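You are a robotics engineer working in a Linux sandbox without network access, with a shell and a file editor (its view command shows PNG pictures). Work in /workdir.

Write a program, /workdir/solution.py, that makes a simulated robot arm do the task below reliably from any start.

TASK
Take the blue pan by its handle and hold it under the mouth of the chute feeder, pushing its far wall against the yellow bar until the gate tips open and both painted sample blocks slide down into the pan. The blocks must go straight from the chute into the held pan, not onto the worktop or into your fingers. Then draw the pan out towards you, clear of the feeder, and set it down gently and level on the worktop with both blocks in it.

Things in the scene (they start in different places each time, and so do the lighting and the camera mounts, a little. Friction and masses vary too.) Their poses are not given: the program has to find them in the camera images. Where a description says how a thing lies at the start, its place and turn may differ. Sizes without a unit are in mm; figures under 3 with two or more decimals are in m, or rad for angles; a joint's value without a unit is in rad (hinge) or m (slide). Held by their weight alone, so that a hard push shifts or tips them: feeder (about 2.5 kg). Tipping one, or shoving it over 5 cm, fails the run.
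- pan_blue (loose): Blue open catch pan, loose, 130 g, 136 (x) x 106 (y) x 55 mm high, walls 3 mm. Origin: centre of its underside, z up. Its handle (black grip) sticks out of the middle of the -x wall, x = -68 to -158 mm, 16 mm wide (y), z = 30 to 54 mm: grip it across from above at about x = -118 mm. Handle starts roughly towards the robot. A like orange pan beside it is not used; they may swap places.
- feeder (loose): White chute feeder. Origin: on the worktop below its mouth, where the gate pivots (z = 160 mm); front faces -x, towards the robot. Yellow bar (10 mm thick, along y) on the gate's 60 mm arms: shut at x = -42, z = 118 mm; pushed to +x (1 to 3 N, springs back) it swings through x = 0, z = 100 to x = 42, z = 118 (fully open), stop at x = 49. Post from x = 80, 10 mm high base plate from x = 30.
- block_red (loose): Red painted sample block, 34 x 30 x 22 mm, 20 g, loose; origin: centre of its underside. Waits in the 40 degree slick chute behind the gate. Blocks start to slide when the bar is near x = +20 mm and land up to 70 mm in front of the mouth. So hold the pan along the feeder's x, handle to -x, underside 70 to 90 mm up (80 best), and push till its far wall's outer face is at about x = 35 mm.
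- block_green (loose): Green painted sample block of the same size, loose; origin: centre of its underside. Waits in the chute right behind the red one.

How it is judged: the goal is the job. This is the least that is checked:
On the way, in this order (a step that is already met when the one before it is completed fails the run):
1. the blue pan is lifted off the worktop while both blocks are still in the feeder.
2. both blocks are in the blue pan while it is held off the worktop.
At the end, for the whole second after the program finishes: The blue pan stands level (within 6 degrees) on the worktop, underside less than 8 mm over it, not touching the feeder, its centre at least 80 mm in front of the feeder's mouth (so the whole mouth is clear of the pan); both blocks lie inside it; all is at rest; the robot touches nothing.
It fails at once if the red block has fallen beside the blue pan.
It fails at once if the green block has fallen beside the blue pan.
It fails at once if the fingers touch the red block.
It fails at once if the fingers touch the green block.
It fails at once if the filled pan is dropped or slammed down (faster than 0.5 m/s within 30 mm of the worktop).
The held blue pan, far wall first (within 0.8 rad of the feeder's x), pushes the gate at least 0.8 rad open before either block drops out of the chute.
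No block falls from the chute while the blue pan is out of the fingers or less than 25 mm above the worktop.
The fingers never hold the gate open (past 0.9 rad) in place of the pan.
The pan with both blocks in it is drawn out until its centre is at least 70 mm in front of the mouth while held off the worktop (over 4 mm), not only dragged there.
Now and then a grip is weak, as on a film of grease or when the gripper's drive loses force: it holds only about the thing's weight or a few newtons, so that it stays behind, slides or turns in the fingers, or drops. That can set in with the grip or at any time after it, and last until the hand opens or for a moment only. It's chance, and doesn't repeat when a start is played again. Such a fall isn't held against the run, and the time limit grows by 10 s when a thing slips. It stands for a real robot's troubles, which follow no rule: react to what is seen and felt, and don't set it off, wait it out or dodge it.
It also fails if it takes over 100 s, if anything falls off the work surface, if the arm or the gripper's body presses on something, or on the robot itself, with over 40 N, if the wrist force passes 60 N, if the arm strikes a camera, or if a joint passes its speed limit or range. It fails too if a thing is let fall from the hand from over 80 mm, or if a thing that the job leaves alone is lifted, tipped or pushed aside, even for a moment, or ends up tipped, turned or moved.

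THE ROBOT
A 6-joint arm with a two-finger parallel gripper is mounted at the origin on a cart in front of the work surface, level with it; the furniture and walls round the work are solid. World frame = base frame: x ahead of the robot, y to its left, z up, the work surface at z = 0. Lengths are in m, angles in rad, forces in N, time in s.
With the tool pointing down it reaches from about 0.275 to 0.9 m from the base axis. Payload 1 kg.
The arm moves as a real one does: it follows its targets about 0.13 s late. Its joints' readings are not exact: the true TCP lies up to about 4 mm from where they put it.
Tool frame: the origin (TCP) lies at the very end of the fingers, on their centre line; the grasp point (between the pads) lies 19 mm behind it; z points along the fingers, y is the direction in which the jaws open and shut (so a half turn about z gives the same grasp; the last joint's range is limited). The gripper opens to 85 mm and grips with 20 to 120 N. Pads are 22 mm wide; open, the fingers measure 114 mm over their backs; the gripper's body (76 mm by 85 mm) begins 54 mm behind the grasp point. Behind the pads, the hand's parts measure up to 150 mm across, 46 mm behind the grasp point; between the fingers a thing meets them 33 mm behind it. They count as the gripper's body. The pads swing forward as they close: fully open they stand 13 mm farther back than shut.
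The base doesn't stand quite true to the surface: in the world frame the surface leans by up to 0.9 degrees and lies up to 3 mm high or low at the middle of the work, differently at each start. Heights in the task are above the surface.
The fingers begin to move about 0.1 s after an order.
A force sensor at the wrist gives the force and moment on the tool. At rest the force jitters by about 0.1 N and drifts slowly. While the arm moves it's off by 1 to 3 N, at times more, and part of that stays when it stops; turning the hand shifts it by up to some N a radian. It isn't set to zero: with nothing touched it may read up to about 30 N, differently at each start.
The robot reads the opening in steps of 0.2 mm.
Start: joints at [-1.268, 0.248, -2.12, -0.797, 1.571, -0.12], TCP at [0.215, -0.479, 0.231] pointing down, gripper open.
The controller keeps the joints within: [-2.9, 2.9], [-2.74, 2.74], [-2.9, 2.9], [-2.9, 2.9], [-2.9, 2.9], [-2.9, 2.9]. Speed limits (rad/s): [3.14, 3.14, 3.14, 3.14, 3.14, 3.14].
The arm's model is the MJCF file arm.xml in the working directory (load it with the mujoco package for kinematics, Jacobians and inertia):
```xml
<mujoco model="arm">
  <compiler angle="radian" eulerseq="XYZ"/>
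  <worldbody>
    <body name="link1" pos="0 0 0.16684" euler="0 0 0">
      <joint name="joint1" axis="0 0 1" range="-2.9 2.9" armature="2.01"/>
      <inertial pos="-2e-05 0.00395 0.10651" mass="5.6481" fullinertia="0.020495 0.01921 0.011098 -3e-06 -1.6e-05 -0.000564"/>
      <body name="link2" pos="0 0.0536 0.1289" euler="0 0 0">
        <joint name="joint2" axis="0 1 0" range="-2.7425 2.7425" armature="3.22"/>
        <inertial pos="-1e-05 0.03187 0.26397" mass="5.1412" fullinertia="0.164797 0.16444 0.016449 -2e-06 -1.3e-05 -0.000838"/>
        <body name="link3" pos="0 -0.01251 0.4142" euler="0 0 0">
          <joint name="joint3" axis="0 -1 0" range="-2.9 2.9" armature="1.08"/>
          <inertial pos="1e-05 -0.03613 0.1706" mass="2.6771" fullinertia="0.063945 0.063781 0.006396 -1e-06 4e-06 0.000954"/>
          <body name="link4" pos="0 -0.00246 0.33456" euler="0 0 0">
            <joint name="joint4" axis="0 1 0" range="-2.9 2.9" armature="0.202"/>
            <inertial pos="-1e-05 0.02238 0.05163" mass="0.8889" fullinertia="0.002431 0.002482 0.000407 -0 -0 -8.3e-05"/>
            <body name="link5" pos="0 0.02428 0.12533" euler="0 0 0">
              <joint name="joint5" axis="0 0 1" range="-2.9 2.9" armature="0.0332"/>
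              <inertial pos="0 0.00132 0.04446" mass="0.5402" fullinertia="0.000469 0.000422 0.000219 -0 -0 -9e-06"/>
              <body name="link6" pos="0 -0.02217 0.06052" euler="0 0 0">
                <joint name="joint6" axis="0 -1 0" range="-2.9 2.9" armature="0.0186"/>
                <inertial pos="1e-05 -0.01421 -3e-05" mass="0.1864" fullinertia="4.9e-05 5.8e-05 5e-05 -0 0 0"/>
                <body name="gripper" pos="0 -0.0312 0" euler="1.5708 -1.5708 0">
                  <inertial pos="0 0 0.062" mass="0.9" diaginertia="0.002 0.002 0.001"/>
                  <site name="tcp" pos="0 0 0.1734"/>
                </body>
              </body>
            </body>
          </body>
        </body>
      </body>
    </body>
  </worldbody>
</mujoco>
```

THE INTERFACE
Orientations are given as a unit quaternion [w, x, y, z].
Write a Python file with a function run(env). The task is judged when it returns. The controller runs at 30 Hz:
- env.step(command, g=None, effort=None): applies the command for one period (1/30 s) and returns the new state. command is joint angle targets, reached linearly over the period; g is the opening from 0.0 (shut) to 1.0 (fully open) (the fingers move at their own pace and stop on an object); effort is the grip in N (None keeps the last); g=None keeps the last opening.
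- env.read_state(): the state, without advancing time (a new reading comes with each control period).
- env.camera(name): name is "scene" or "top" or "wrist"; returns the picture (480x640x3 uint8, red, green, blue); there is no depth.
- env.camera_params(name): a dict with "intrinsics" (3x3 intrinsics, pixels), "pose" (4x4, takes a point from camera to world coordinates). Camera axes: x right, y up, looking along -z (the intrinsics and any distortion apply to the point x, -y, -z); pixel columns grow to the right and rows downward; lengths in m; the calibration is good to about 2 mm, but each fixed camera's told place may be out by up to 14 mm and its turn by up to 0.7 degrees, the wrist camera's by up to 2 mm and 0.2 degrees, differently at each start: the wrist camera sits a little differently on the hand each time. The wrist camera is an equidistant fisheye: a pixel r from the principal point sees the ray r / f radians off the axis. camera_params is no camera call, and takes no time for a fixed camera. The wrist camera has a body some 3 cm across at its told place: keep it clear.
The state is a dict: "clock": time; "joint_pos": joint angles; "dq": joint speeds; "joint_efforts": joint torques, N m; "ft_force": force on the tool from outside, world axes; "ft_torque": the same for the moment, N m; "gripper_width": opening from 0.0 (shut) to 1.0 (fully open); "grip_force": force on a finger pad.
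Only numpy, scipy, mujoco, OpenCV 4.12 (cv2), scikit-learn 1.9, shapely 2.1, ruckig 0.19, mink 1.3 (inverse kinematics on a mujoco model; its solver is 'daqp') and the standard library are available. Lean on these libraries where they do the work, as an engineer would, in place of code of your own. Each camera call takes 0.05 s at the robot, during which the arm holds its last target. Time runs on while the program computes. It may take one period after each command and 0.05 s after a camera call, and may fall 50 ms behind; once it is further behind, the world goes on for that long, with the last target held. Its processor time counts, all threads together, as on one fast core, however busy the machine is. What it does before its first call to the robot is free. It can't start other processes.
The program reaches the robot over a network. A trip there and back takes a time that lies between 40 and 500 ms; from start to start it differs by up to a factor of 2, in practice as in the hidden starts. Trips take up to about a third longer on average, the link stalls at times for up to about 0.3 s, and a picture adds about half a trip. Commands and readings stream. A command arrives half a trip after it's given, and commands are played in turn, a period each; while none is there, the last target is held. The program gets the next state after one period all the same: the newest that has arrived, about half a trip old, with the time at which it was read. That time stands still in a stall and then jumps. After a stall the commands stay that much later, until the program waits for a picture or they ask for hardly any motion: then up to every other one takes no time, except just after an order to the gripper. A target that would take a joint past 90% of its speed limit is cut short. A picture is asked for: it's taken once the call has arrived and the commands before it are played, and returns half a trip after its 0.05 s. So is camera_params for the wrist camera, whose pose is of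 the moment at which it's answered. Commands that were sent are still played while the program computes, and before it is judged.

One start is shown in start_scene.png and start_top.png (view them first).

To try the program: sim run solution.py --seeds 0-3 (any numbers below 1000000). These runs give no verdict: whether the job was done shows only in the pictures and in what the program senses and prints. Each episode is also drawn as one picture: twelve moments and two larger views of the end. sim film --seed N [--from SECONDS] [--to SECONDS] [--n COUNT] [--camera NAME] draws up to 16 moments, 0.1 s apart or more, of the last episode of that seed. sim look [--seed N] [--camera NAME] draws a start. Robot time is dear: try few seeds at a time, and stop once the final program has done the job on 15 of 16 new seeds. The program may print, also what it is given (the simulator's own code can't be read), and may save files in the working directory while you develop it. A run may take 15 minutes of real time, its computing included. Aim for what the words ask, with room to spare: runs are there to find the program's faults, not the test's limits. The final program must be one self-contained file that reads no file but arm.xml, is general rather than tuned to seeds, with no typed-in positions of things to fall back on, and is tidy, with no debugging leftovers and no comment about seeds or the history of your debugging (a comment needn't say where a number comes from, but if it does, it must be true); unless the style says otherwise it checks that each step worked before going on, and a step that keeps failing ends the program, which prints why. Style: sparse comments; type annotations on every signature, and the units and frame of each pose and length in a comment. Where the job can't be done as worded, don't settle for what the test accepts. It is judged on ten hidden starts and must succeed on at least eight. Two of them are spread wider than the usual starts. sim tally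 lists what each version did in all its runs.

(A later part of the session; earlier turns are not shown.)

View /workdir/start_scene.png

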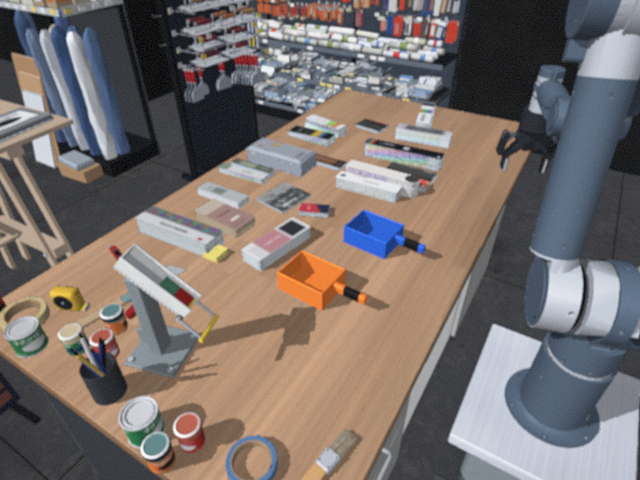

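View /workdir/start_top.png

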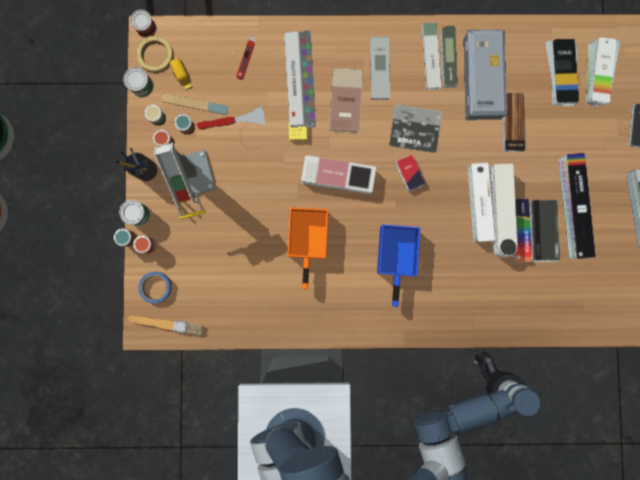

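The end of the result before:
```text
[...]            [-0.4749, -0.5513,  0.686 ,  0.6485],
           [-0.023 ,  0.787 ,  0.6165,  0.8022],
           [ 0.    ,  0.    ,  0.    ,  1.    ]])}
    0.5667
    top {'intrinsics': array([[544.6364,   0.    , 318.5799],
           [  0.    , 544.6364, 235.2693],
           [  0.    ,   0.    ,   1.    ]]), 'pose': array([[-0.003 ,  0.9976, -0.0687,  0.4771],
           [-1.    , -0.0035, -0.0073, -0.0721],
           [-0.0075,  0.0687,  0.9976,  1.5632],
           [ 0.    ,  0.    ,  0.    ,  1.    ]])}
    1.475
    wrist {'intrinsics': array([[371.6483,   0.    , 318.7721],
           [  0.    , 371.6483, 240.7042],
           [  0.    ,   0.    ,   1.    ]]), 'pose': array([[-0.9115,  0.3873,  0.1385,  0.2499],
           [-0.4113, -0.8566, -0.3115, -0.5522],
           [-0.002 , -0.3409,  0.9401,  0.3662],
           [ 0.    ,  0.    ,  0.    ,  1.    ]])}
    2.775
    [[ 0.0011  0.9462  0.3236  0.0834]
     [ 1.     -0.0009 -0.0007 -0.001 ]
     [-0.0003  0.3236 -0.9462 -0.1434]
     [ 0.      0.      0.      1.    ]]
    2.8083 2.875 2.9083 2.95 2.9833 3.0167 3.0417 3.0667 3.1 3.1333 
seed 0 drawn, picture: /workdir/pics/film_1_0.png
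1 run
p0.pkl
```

```bash
cd /workdir; python -c "
import cv2,numpy as np
I=[cv2.imread(f'pics/look_{i}.png') for i in range(1,7)]+[cv2.imread('start_top.png')]*2
C=[cv2.resize(i[120:270,140:290],None,fx=3,fy=3,interpolation=cv2.INTER_CUBIC) for i in I]
cv2.imwrite('m.png',np.vstack([np.hstack(C[0:4]),np.hstack(C[4:8])]))
import pickle
o=pickle.load(open('d/p0.pkl','rb'));p=o['top'][0];K=p['intrinsics'];T=p['pose']
for u,v,z in [(233,222,.118),(229,203,.19),(228,190,.21),(397,263,.04),(381,317,.05),(124,349,0),(140,165,.08),(134,212,.06),(143,243,.05),(156,293,.02),(344,175,.04),(487,205,.04)]:
  r=T[:3,:3]@[(u-K[0,2])/K[0,0],-(v-K[1,2])/K[0,0],-1];print(u,v,T[:3,3]+r*(z-T[2,3])/r[2])
"
```

View /workdir/m.png

```text
233 222 [0.6130013  0.16663369 0.118     ]
229 203 [0.65474352 0.16529537 0.19      ]
228 190 [0.68498323 0.16462212 0.21      ]
397 263 [ 0.50375326 -0.27958754  0.04      ]
381 317 [ 0.3551665  -0.23228994  0.05      ]
124 349 [0.26261343 0.49363411 0.        ]
140 165 [0.77555312 0.43123463 0.08      ]
134 212 [0.64740807 0.45216524 0.06      ]
143 243 [0.56151674 0.42871898 0.05      ]
156 293 [0.42156219 0.39910443 0.02      ]
344 175 [ 0.75243807 -0.13327677  0.04      ]
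487 205 [ 0.66561217 -0.53410493  0.04      ]
```

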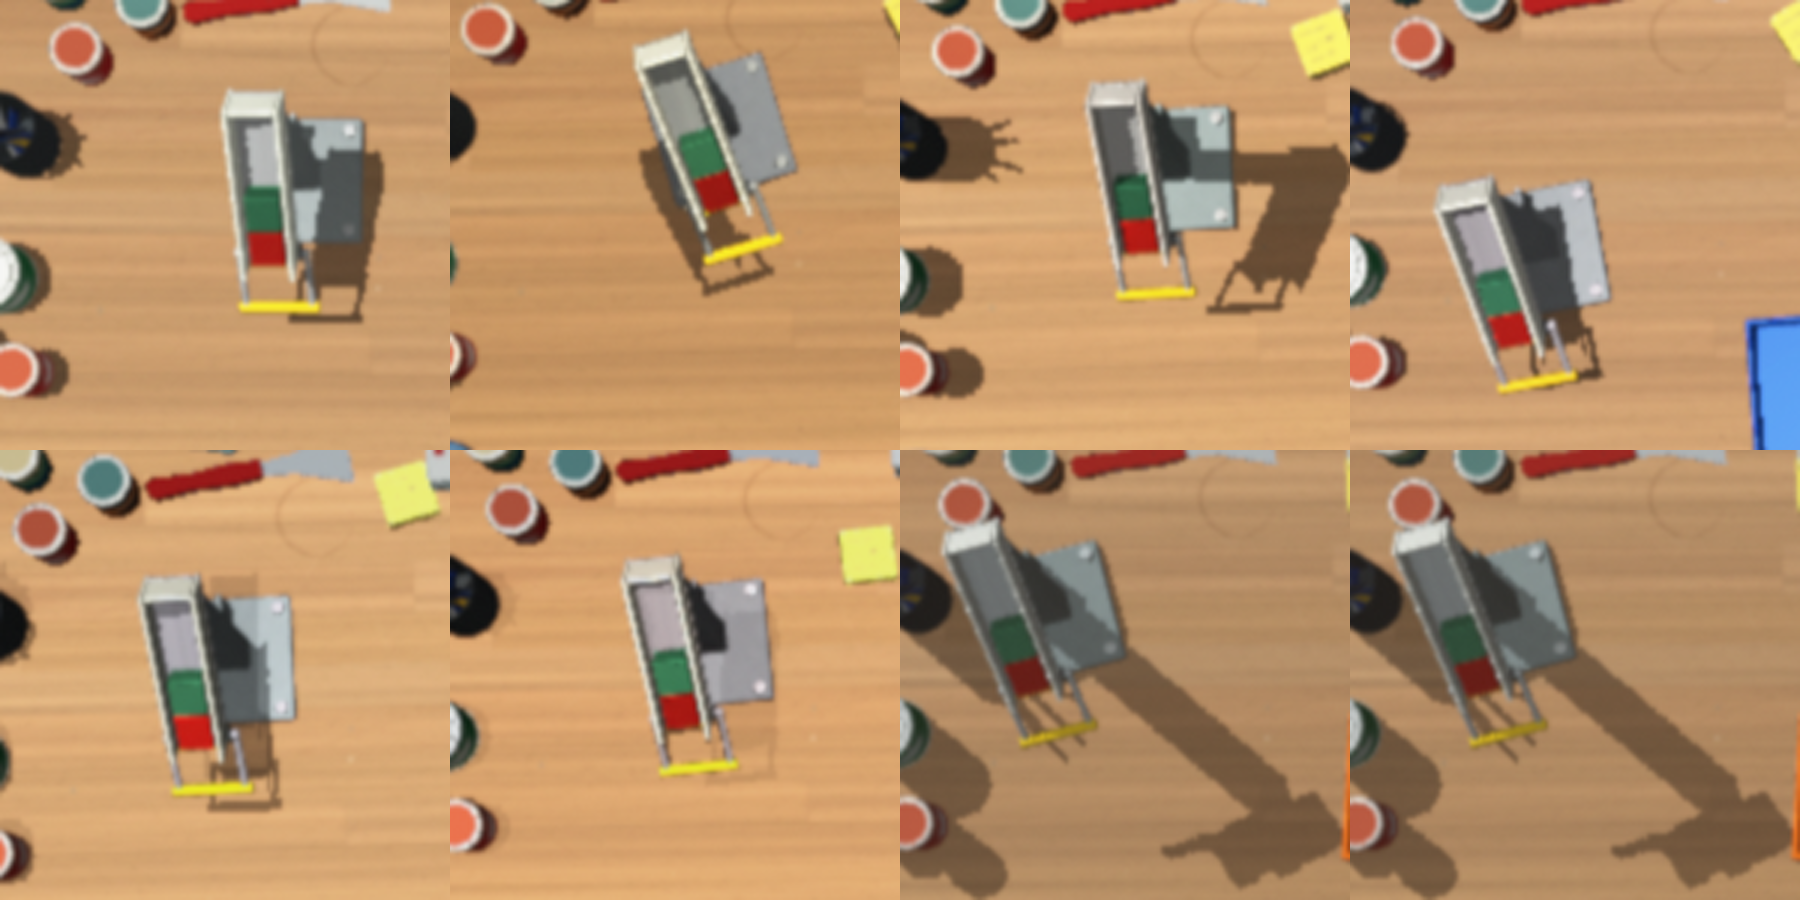

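```bash
cd /workdir; cat > base.py <<'E'
import numpy as np, mujoco, mink, cv2, pickle
from scipy.spatial.transform import Rotation as Rot, Slerp
DT=1/30
def pose(xyz,yaw=0.,pitch=0.):
    T=np.eye(4);T[:3,:3]=Rot.from_euler('ZY',[yaw,pitch]).as_matrix();T[:3,3]=xyz;return T
DOWN=np.diag([1.,-1,-1,1])
class Arm:
    def __init__(s,env):
        s.m=mujoco.MjModel.from_xml_path('arm.xml'); s.c=mink.Configuration(s.m); s.t=mink.FrameTask('tcp','site',1.,.3)
        s.env=env; s.s=env.read_state(); s.q=np.array(s.s['joint_pos']); s.log=[]; s.pics=[]
    def fk(s,q):
        s.c.update(q); return s.c.get_transform_frame_to_world('tcp','site').as_matrix()
    def ik(s,T,q):
        s.c.update(q); s.t.set_target(mink.SE3.from_matrix(T))
        for i in range(20):
            s.c.integrate_inplace(mink.solve_ik(s.c,[s.t],1.,'daqp',damping=1e-6),1.)
            if np.linalg.norm(s.t.compute_error(s.c))<1e-5:break
        return s.c.q
    def step(s,g=None,e=None):
        s.s=s.env.step(s.q,g,e); s.log.append((s.q.copy(),s.s))
    def wait(s,t,g=None,e=None):
        for i in range(round(t/DT)): s.step(g,e)
    def move(s,T,dur):
        A=s.fk(s.q); sl=Slerp([0,1],Rot.from_matrix([A[:3,:3],T[:3,:3]])); n=round(dur/DT)
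        for i in range(1,n+1):
            u=i/n;u=min(1,u**3*(10-15*u+6*u*u)); B=np.eye(4);B[:3,:3]=sl(u).as_matrix();B[:3,3]=A[:3,3]*(1-u)+T[:3,3]*u
            s.q=s.ik(B,s.q); s.step()
    def pic(s,c='wrist'):
        s.wait(.3); im=s.env.camera(c); p=s.env.camera_params(c); s.s=s.env.read_state()
        s.pics.append((c,im,p,s.fk(s.s['joint_pos']),s.fk(s.q),s.s['clock']))
E
cat > probe1.py <<'E'
import sys; sys.path.insert(0,'/workdir')
from base import *
def run(env):
    a=Arm(env); a.pic('top')
    a.move(pose([.40,-.25,.28],-.3)@DOWN,2); a.pic()
    a.move(pose([.53,.17,.27],0.05)@DOWN,2.5); a.pic()
    a.move(pose([.52,.24,.25],0.05,-.3)@DOWN,1.5); a.pic()
    a.move(pose([.52,.10,.25],0.05,-.3)@DOWN,1.5); a.pic()
    a.move(pose([.43,-.26,.17],-.3,-.3)@DOWN,2.5); a.pic()
    a.move(pose([.41,-.25,.12],-.3)@DOWN,1.5); a.pic()
    pickle.dump((a.pics,a.log),open('d/p1.pkl','wb'))
E
sim run probe1.py --seeds 0; python -c "
import pickle,cv2,numpy as np
np.set_printoptions(precision=4,suppress=True)
P,L=pickle.load(open('d/p1.pkl','rb'))
I=[p[1][...,::-1] for p in P[1:]]
cv2.imwrite('m.png',np.vstack([np.hstack(I[0:3]),np.hstack(I[3:6])]))
for p in P[1:]: print(p[5],(np.linalg.inv(p[3])@p[2]['pose'])[:3].ravel(),p[3][:3,3]-p[4][:3,3])
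"
```

View /workdir/m.png

```text
seed 0: ran (24.17 s)
  peaks (forces smoothed over 0.04 s; joint_speed as a share of its limit): {'wrist_N': 1.75, 'joint_speed': 0.23}
seed 0 drawn, picture: /workdir/pics/film_2_0.png
1 run
4.6083 [ 0.0011  0.9462  0.3235  0.0834  1.     -0.0009 -0.0007 -0.001  -0.0003
  0.3235 -0.9462 -0.1434] [0.     0.     0.0002]
8.7417 [ 0.0011  0.9462  0.3235  0.0834  1.     -0.0009 -0.0007 -0.001  -0.0003
  0.3235 -0.9462 -0.1434] [ 0. -0. -0.]
11.9 [ 0.0011  0.9462  0.3235  0.0834  1.     -0.0009 -0.0007 -0.001  -0.0003
  0.3235 -0.9462 -0.1434] [-0.      0.0001  0.    ]
15.2 [ 0.0011  0.9462  0.3235  0.0834  1.     -0.0009 -0.0007 -0.001  -0.0003
  0.3235 -0.9462 -0.1434] [0. 0. 0.]
19.4 [ 0.0011  0.9462  0.3235  0.0834  1.     -0.0009 -0.0007 -0.001  -0.0003
  0.3235 -0.9462 -0.1434] [ 0. -0.  0.]
22.6 [ 0.0011  0.9462  0.3235  0.0834  1.     -0.0009 -0.0007 -0.001  -0.0003
  0.3235 -0.9462 -0.1434] [-0.  0. -0.]
```

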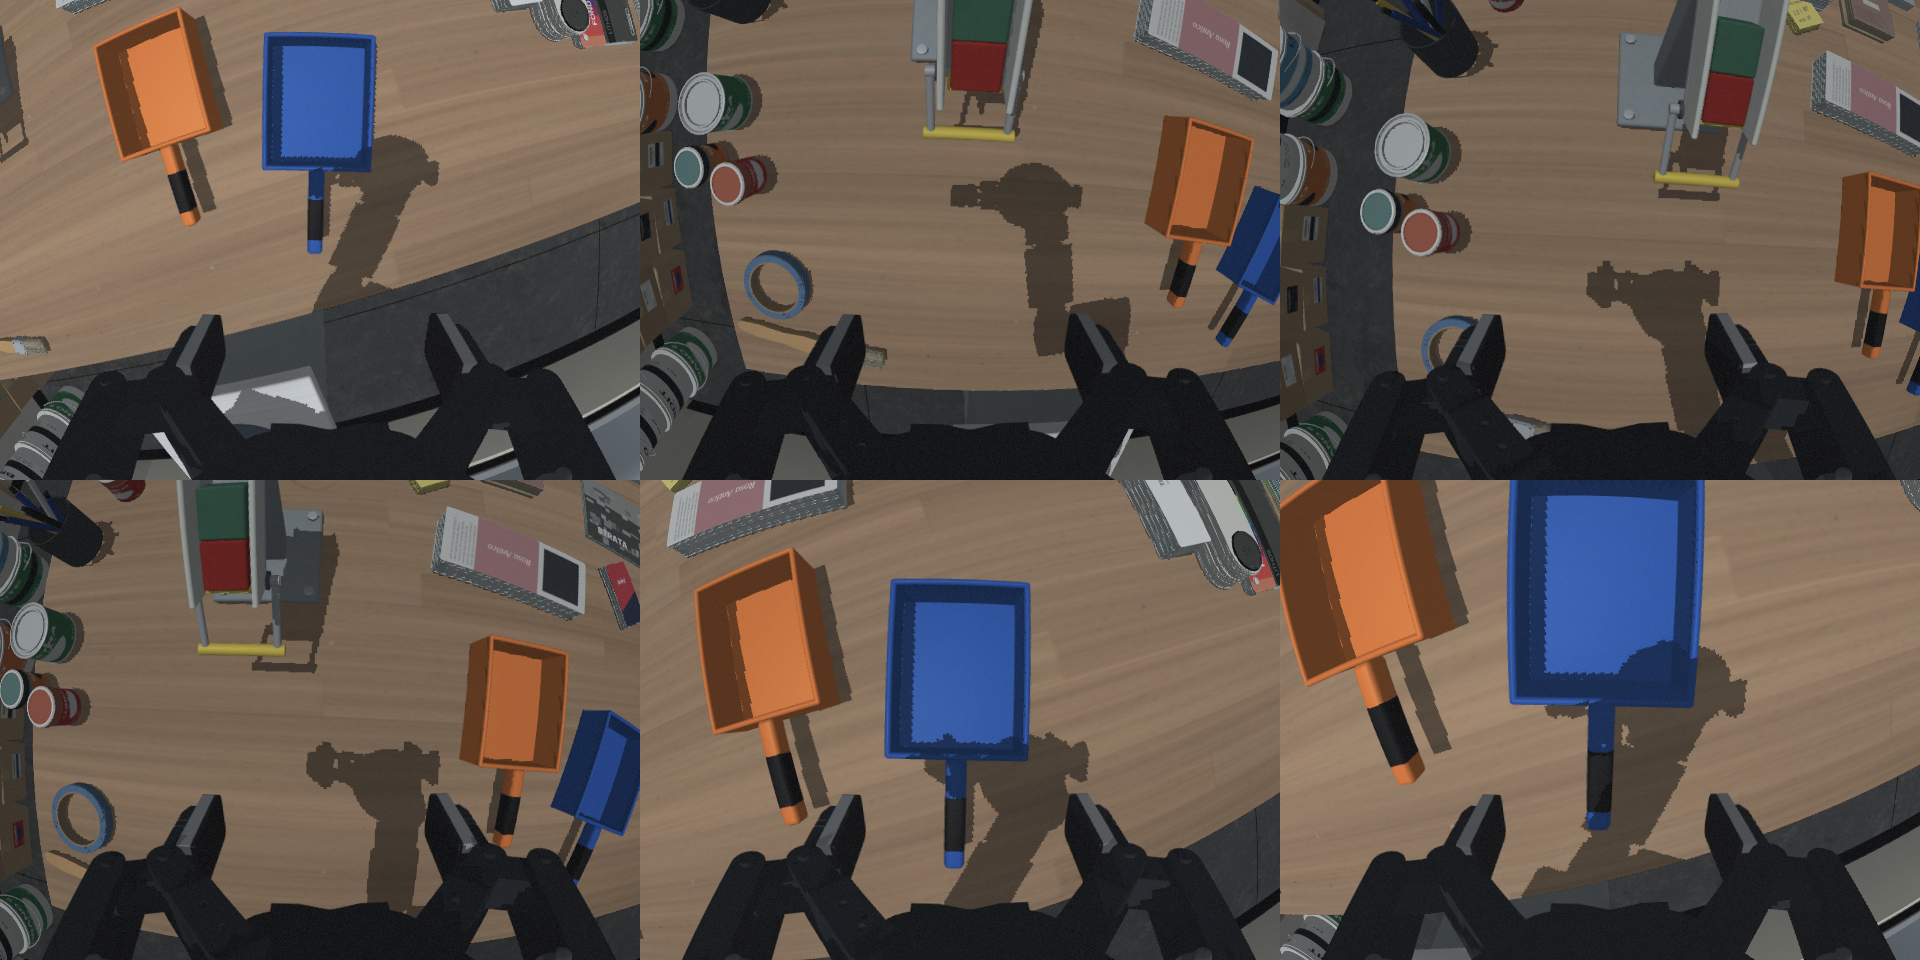

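```bash
cd /workdir; cat > vis.py <<'E'
from __future__ import annotations

import itertools
from dataclasses import dataclass
from typing import Any, Callable, Sequence

import cv2
import mink
import mujoco
import numpy as np
import ruckig
import shapely
from scipy.optimize import least_squares
from scipy.spatial.transform import Rotation, Slerp

Array = np.ndarray


def pose(xyz: Sequence[float], yaw: float = 0.0, pitch: float = 0.0, roll: float = 0.0) -> Array:
    T = np.eye(4)
    T[:3, :3] = Rotation.from_euler("ZYX", [yaw, pitch, roll]).as_matrix()
    T[:3, 3] = xyz
    return T

def apply(T: Array, points: Array) -> Array:
    return np.asarray(points) @ T[:3, :3].T + T[:3, 3]

def box(x, y, z):
    return np.array(list(itertools.product(x, y, z)))

PAN_SHAPE = [box((-0.068, 0.068), (-0.053, 0.053), (0.0, 0.055)), box((-0.158, -0.068), (-0.008, 0.008), (0.030, 0.054))]
def bar(L): return [np.array([(0.005*np.cos(a), y, 0.005*np.sin(a)) for a in np.arange(12)*np.pi/6 for y in (-L/2, L/2)])]
COLOURS = {
    "blue": [((102, 130, 25), (125, 255, 255))],
    "yellow": [((21, 120, 60), (35, 255, 255))],
    "red": [((0, 150, 35), (5, 255, 255)), ((174, 150, 35), (179, 255, 255))],
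    "green": [((55, 70, 25), (85, 255, 255))],
}

@dataclass
class View:
    hsv: Array
    K: Array
    T: Array
    fisheye: bool

    def mask(self, colour):
        return np.bitwise_or.reduce([cv2.inRange(self.hsv, lo, hi) for lo, hi in COLOURS[colour]])

    def flat(self, pixels):
        p = (np.asarray(pixels, float) - self.K[:2, 2]) / self.K[0, 0]
        if self.fisheye:
            r = np.linalg.norm(p, axis=-1, keepdims=True) + 1e-9
            p = p * np.tan(r) / r
        return p

    def flat_of(self, points):
        c = apply(np.linalg.inv(self.T), points)
        return c[..., :2] * (1, -1) / np.maximum(-c[..., 2:], 0.01)

    def project(self, points):
        p = self.flat_of(points)
        if self.fisheye:
            r = np.linalg.norm(p, axis=-1, keepdims=True) + 1e-9
            p = p * np.arctan(r) / r
        return p * self.K[0, 0] + self.K[:2, 2]

    def on_plane(self, pixels, z):
        p = self.flat(pixels)
        rays = np.stack([p[..., 0], -p[..., 1], -np.ones(p.shape[:-1])], -1) @ self.T[:3, :3].T
        return self.T[:3, 3] + rays * (z - self.T[2, 3]) / rays[..., 2:]

    def blobs(self, colour, min_area):
        cs, _ = cv2.findContours(self.mask(colour), cv2.RETR_EXTERNAL, cv2.CHAIN_APPROX_NONE)
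        return sorted((c[:, 0] for c in cs if cv2.contourArea(c) >= min_area), key=cv2.contourArea, reverse=True)

def fit(shape, outlines, guess, spread):
    data=[]
    for v,px in outlines:
        px=px[(px>1).all(1)&(px<(638,478)).all(1)]
        px=px[::max(1,len(px)//150)]
        p=v.flat(px); data.append((v,p,shapely.points(p),v.K[0,0]/(1+(p**2).sum(1))**(.75*v.fisheye)))
    def res(x):
        T=guess@pose(x[:3],*x[3:]); out=[]
        for v,p,pts,sc in data:
            sil=shapely.union_all([shapely.multipoints(v.flat_of(apply(T,s))).convex_hull for s in shape])
            d=shapely.distance(sil.boundary,pts)*np.where(shapely.contains_xy(sil,p),-1,1)
            out.append(d*sc+.5)
        return np.concatenate(out+[x/spread])
    x=np.zeros(6)
    for f in (8.,1.):
        r=least_squares(res,x,loss='soft_l1' if f>1 else 'cauchy',f_scale=f,x_scale=[.01]*3+[.1]*3,max_nfev=20,ftol=1e-3); x=r.x
    return guess@pose(x[:3],*x[3:]), np.mean(np.abs(r.fun[:-6])<2), np.median(np.abs(r.fun[:-6]))
def show(T): return np.round(T[:3,3]*1000,1), np.round(Rotation.from_matrix(T[:3,:3]).as_euler('ZYX',degrees=True),2)
E
cat > t1.py <<'E'
from vis import *
import pickle,time
P,L=pickle.load(open('d/p1.pkl','rb'))
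V=[View(cv2.cvtColor(p[1],cv2.COLOR_RGB2HSV),p[2]['intrinsics'],p[2]['pose'],p[0]=='wrist') for p in P]
g=pose([.5,-.28,0],-.3)
for ids in ([0],[1],[5],[6],[1,5],[5,6],[1,5,6]):
  for sp in ([1,1,1,3,3,3],[1,1,1,3,.002,.002]):
    t=time.time();T,a,b=fit(PAN_SHAPE,[(V[i],V[i].blobs('blue',50)[0]) for i in ids],g,np.array(sp));print(ids,show(T),a,b,time.time()-t)
def nb(v):
    c=v.project(np.array([.613,.167,.118])); return min(v.blobs('yellow',20),key=lambda b:np.linalg.norm(b.mean(0)-c))
for Lb in (.064,.066,.068,.07,.072,.074):
  for ids in ([3,4],[2,3],[2,4]):
    T,a,b=fit(bar(Lb),[(V[i],nb(V[i])) for i in ids],pose([.613,.167,.118]),np.array([1,1,1,3,.002,.002]));print(Lb,ids,show(T),a,b)
F=T@pose([.042,0,-.118])
for col in ('red','green'):
    A=np.zeros((3,3));B=np.zeros(3)
    for i in (3,4):
        v=V[i];c=v.project(apply(F,[.03,0,.2]));b=min(v.blobs(col,300),key=lambda b:np.linalg.norm(b.mean(0)-c)).mean(0)
        d=v.on_plane(b,0)-v.T[:3,3];d/=np.linalg.norm(d);M=np.eye(3)-np.outer(d,d);A+=M;B+=M@v.T[:3,3]
    print(col,apply(np.linalg.inv(F),np.linalg.solve(A,B)))
def paint(v):
    im=cv2.cvtColor(v.hsv,cv2.COLOR_HSV2BGR)//3
    for c,k in zip(COLOURS,[(255,100,0),(0,255,255),(0,0,255),(0,255,0)]): im[v.mask(c)>0]=k
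    return im
I=[paint(V[i]) for i in (0,3,5)]+[paint(View(cv2.cvtColor(cv2.imread(f),cv2.COLOR_BGR2HSV),0,0,0)) for f in ('start_top.png','pics/look_4.png','pics/look_5.png')]
cv2.imwrite('m.png',np.vstack([np.hstack(I[0:3]),np.hstack(I[3:6])]))
E
python t1.py
```

View /workdir/m.png

```text
[0] (array([ 500.7, -282.3,   -8.1]), array([-19.07,  -0.85,  -2.22])) 0.988950276243094 0.2927468538946426 0.06585836410522461
[0] (array([ 501. , -283.3,  -24.2]), array([-1.93e+01,  1.00e-02, -1.00e-02])) 0.988950276243094 0.27188629511904006 0.023250102996826172
[1] (array([ 497.9, -277.5,    6.9]), array([-18.45,  -1.02,   0.99])) 0.9777777777777777 0.25909405134514285 0.041840553283691406
[1] (array([ 496.9, -278.1,    7. ]), array([-1.843e+01, -1.000e-02,  1.000e-02])) 0.9777777777777777 0.24760085020027334 0.02696704864501953
[5] (array([ 496.3, -278.2,    5.9]), array([-18.47,   0.26,   0.87])) 0.9772727272727273 0.2446802096912087 0.03454446792602539
[5] (array([ 496.3, -278.9,    5.8]), array([-1.848e+01,  1.000e-02,  2.000e-02])) 0.9772727272727273 0.23181883816542057 0.03365683555603027
[6] (array([ 497.2, -278.5,    6. ]), array([-18.51,  -0.2 ,   0.83])) 0.9720670391061452 0.30310110167578064 0.037358760833740234
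[6] (array([ 496.9, -279.1,    5.9]), array([-1.849e+01, -1.000e-02,  2.000e-02])) 0.9720670391061452 0.321144292524408 0.04277944564819336
[1, 5] (array([ 496.2, -278.5,    6.1]), array([-18.49,   0.37,   0.06])) 0.9691011235955056 0.41384572835545674 0.05155181884765625
[1, 5] (array([ 496.5, -278.6,    6. ]), array([-1.849e+01,  1.000e-02,  0.000e+00])) 0.9691011235955056 0.4025373659356133 0.03922080993652344
[5, 6] (array([ 496.7, -278.6,    5.6]), array([-18.49,  -0.2 ,   0.52])) 0.9746478873239437 0.30427543732446216 0.04718661308288574
[5, 6] (array([ 496.5, -278.9,    5.6]), array([-18.48,  -0.02,   0.03])) 0.9746478873239437 0.2966486540465779 0.05237174034118652
[1, 5, 6] (array([ 496.6, -279.1,    5.7]), array([-18.49,  -0.21,  -0.26])) 0.9700934579439252 0.3946671863913108 0.07045912742614746
[1, 5, 6] (array([ 496.6, -278.9,    5.7]), array([-18.5 ,  -0.02,  -0.02])) 0.9682242990654205 0.3868052690404091 0.06590032577514648
0.064 [3, 4] (array([601.3, 167.3, 129.5]), array([ 0.45,  0.01, -0.  ])) 0.8461538461538461 0.5237281598903184
0.064 [2, 3] (array([602.3, 166.5, 121.5]), array([ 0.39,  0.  , -0.01])) 0.7990074441687345 0.34474805957792853
0.064 [2, 4] (array([602.4, 166.7, 124.9]), array([0.44, 0.  , 0.  ])) 0.7995110024449877 0.3381848527838152
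0.066 [3, 4] (array([601.7, 167.4, 127.1]), array([ 0.48,  0.01, -0.  ])) 0.8717948717948718 0.5018459798166177
0.066 [2, 3] (array([602.3, 167.4, 121.4]), array([ 0.45,  0.  , -0.02])) 0.8362282878411911 0.34030860846144817
0.066 [2, 4] (array([602.4, 165.7, 124.8]), array([0.42, 0.  , 0.01])) 0.8508557457212714 0.33392964083781596
0.068 [3, 4] (array([602.1, 167.1, 124.3]), array([0.47, 0.01, 0.  ])) 0.9128205128205128 0.489423009575227
0.068 [2, 3] (array([602.3, 166.8, 121.3]), array([ 0.46,  0.  , -0.01])) 0.9106699751861043 0.33249096063013506
0.068 [2, 4] (array([602.4, 166.6, 124.7]), array([0.43, 0.  , 0.01])) 0.8997555012224939 0.319683587346122
0.07 [3, 4] (array([602.3, 167.1, 122.7]), array([0.5 , 0.01, 0.01])) 0.9102564102564102 0.47420521695878726
0.07 [2, 3] (array([602.3, 166.6, 121. ]), array([ 0.45,  0.  , -0.  ])) 0.9057071960297767 0.30455072737262834
0.07 [2, 4] (array([602.4, 167. , 123.9]), array([ 0.43,  0.  , -0.  ])) 0.8973105134474327 0.2817093558406145
0.072 [3, 4] (array([602.8, 167.3, 120. ]), array([ 0.42,  0.01, -0.  ])) 0.8948717948717949 0.493756054979146
0.072 [2, 3] (array([602.3, 166.9, 120.1]), array([0.45, 0.  , 0.01])) 0.8833746898263027 0.33589597795932236
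0.072 [2, 4] (array([602.4, 168. , 123.9]), array([ 0.46,  0.  , -0.  ])) 0.8655256723716381 0.3097934488459465
0.074 [3, 4] (array([603.2, 167.2, 117.2]), array([ 0.39,  0.  , -0.  ])) 0.8769230769230769 0.5016441369253957
0.074 [2, 3] (array([602.3, 168.5, 120.7]), array([ 0.47,  0.  , -0.  ])) 0.8635235732009926 0.3097346437941958
0.074 [2, 4] (array([602.4, 164.9, 124. ]), array([ 0.42,  0.01, -0.  ])) 0.8581907090464548 0.3072558141621674
red [0.00191479 0.00055196 0.18748295]
green [0.02844069 0.00050623 0.20978071]
```

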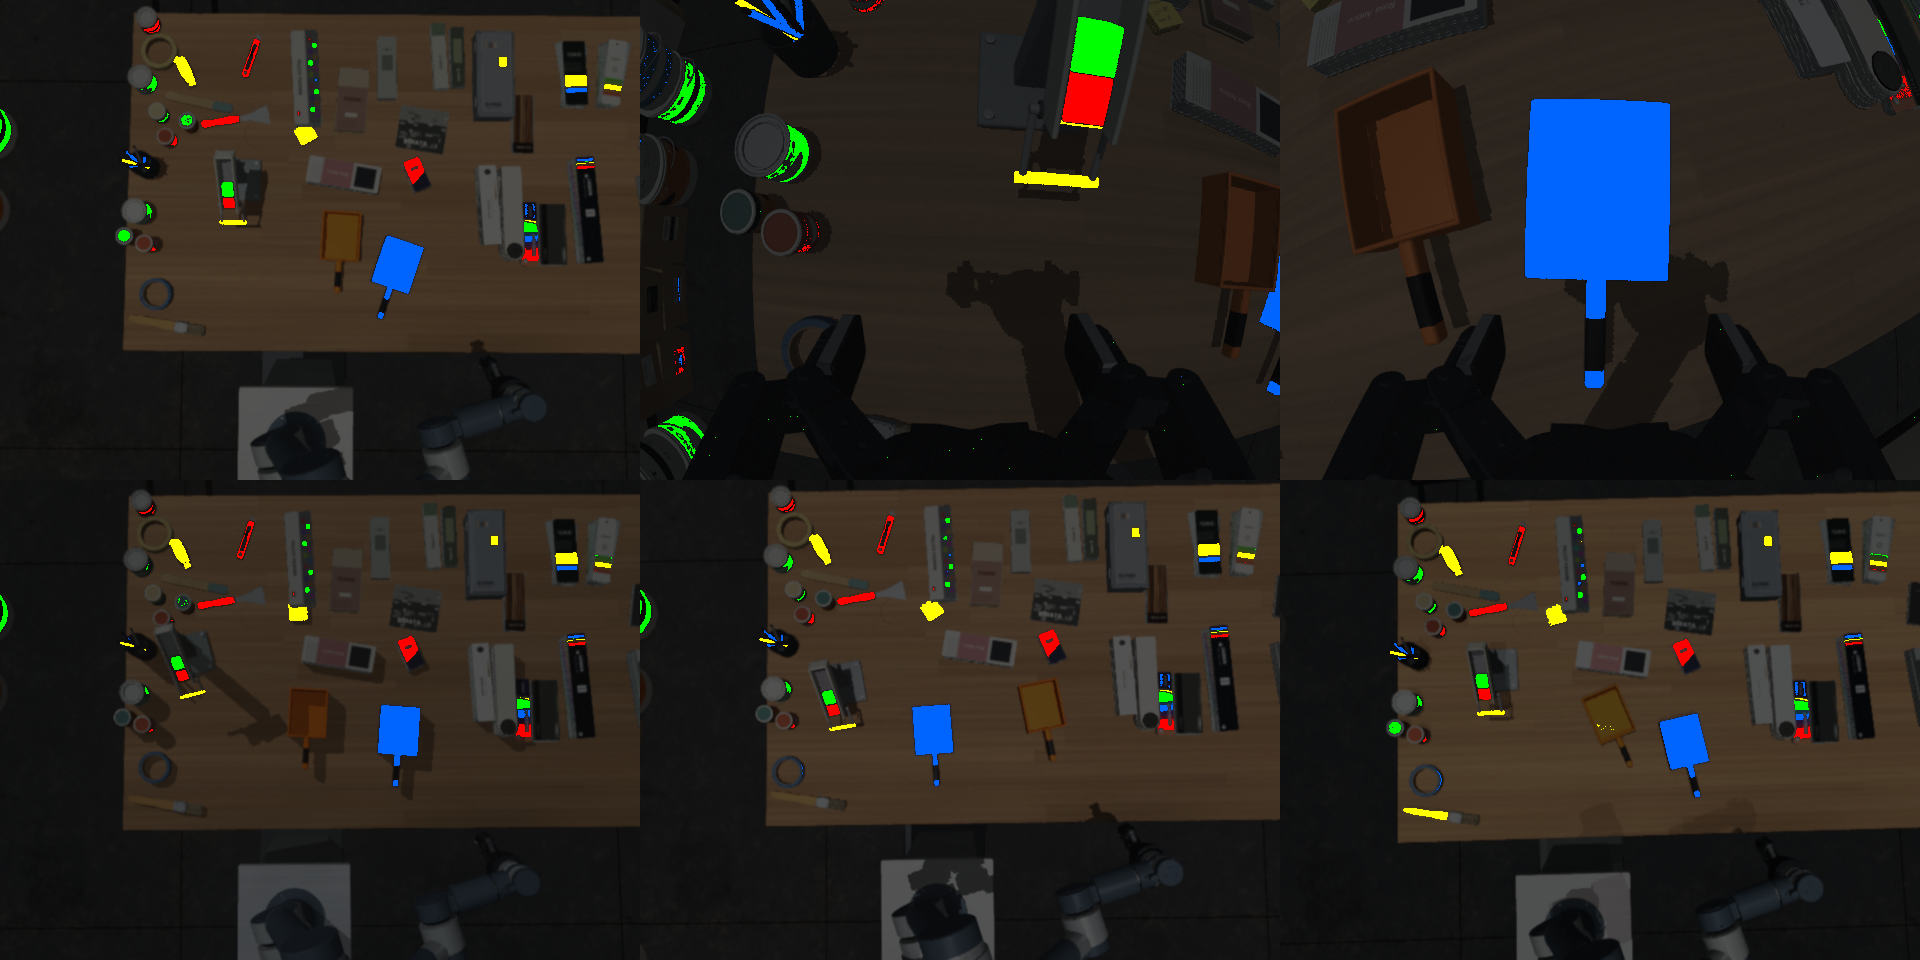

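```bash
cd /workdir; cat > probe2.py <<'E'
import sys; sys.path.insert(0,'/workdir')
from base import *
def run(env):
    a=Arm(env)
    P=pose([.4965,-.2788,.0058],np.radians(-18.5)); F=pose([.6443,.1675,.0047],np.radians(.46))
    G=pose([-.118,0,.040-.019])@DOWN
    up=lambda z:pose([0,0,z])
    a.move(up(.1)@P@G,2); a.wait(.1,.5); a.move(P@G,1.5); a.pic(); a.wait(1,0.,80); 
    a.move(up(.025)@P@G,.8);a.pic()
    a.move(up(.09)@P@G,.8);a.wait(.5)
    a.move(F@pose([-.135,0,.08])@G,2.5);a.pic()
    a.move(F@pose([-.035,0,.08])@G,3);a.wait(1);a.pic();a.pic('scene');a.pic('top')
    a.move(F@pose([-.135,0,.08])@G,2);a.pic();a.pic('scene');a.pic('top')
    a.move(F@pose([-.135,0,.008])@G,1.5);a.wait(.5)
    a.move(F@pose([-.135,0,-.004])@G,3);a.wait(.5);a.wait(1,.5)
    a.move(F@pose([-.135,0,.13])@G,1.5);a.pic()
    pickle.dump((a.pics,a.log),open('d/p2.pkl','wb'))
E
sim run probe2.py --seeds 0; cat > plot.py <<'E'
import cv2,numpy as np
def plot(t,series,f,W=1800,H=170):
    rows=[]
    for name,Y in series:
        Y=np.array(Y,float).reshape(len(t),-1);im=np.full((H,W,3),255,np.uint8);lo,hi=Y.min(),Y.max()+1e-9
        X=((t-t[0])/(t[-1]-t[0])*(W-1))
        for s in range(int(t[0])+1,int(t[-1])+1):
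            x=int((s-t[0])/(t[-1]-t[0])*(W-1));cv2.line(im,(x,0),(x,H),(225,225,225));cv2.putText(im,str(s),(x,H-3),0,.35,(0,0,0))
        if lo<0<hi: y=int(H-10-(0-lo)/(hi-lo)*(H-20));cv2.line(im,(0,y),(W,y),(180,180,180))
        for y,c in zip(Y.T,[(0,0,220),(0,160,0),(220,0,0),(0,0,0)]):
            cv2.polylines(im,[np.c_[X,H-10-(y-lo)/(hi-lo)*(H-20)].astype(np.int32)],False,c,1,cv2.LINE_AA)
        cv2.putText(im,f'{name} [{lo:.3f},{hi:.3f}]',(5,14),0,.5,(0,0,0));im[-1]=0;rows.append(im)
    cv2.imwrite(f,np.vstack(rows))
E
cat > t2.py <<'E'
from plot import *; from base import *
P,L=pickle.load(open('d/p2.pkl','rb'))
I=[p[1][...,::-1] for p in P]
cv2.imwrite('m.png',np.vstack([np.hstack(I[1:4]),np.hstack(I[4:7]),np.hstack(I[7:10])]))
class E:
    def read_state(s): return L[0][1]
a=Arm(E());S=[l[1] for l in L];t=np.array([s['clock'] for s in S]);T=np.array([a.fk(s['joint_pos']) for s in S])
f=np.array([s['ft_force'] for s in S]);m=np.array([s['ft_torque'] for s in S])
k=np.searchsorted(t,4.5)
ft=np.einsum('nij,ni->nj',T[:,:3,:3],f);mt=np.einsum('nij,ni->nj',T[:,:3,:3],m)
plot(t,[('xyz',T[:,:3,3]),('f',f-f[k]),('ftool',ft-ft[k]),('m',m-m[k]),('mtool',mt-mt[k]),('w',[s['gripper_width'] for s in S]),('gf',[s['grip_force'] for s in S])],'p.png')
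E
python t2.py
```

View /workdir/m.png

View /workdir/p.png

```text
seed 0: ran (39.43 s)
  peaks (forces smoothed over 0.04 s; joint_speed as a share of its limit): {'wrist_N': 28.19, 'joint_speed': 0.24}
seed 0 drawn, picture: /workdir/pics/film_3_0.png
1 run
```

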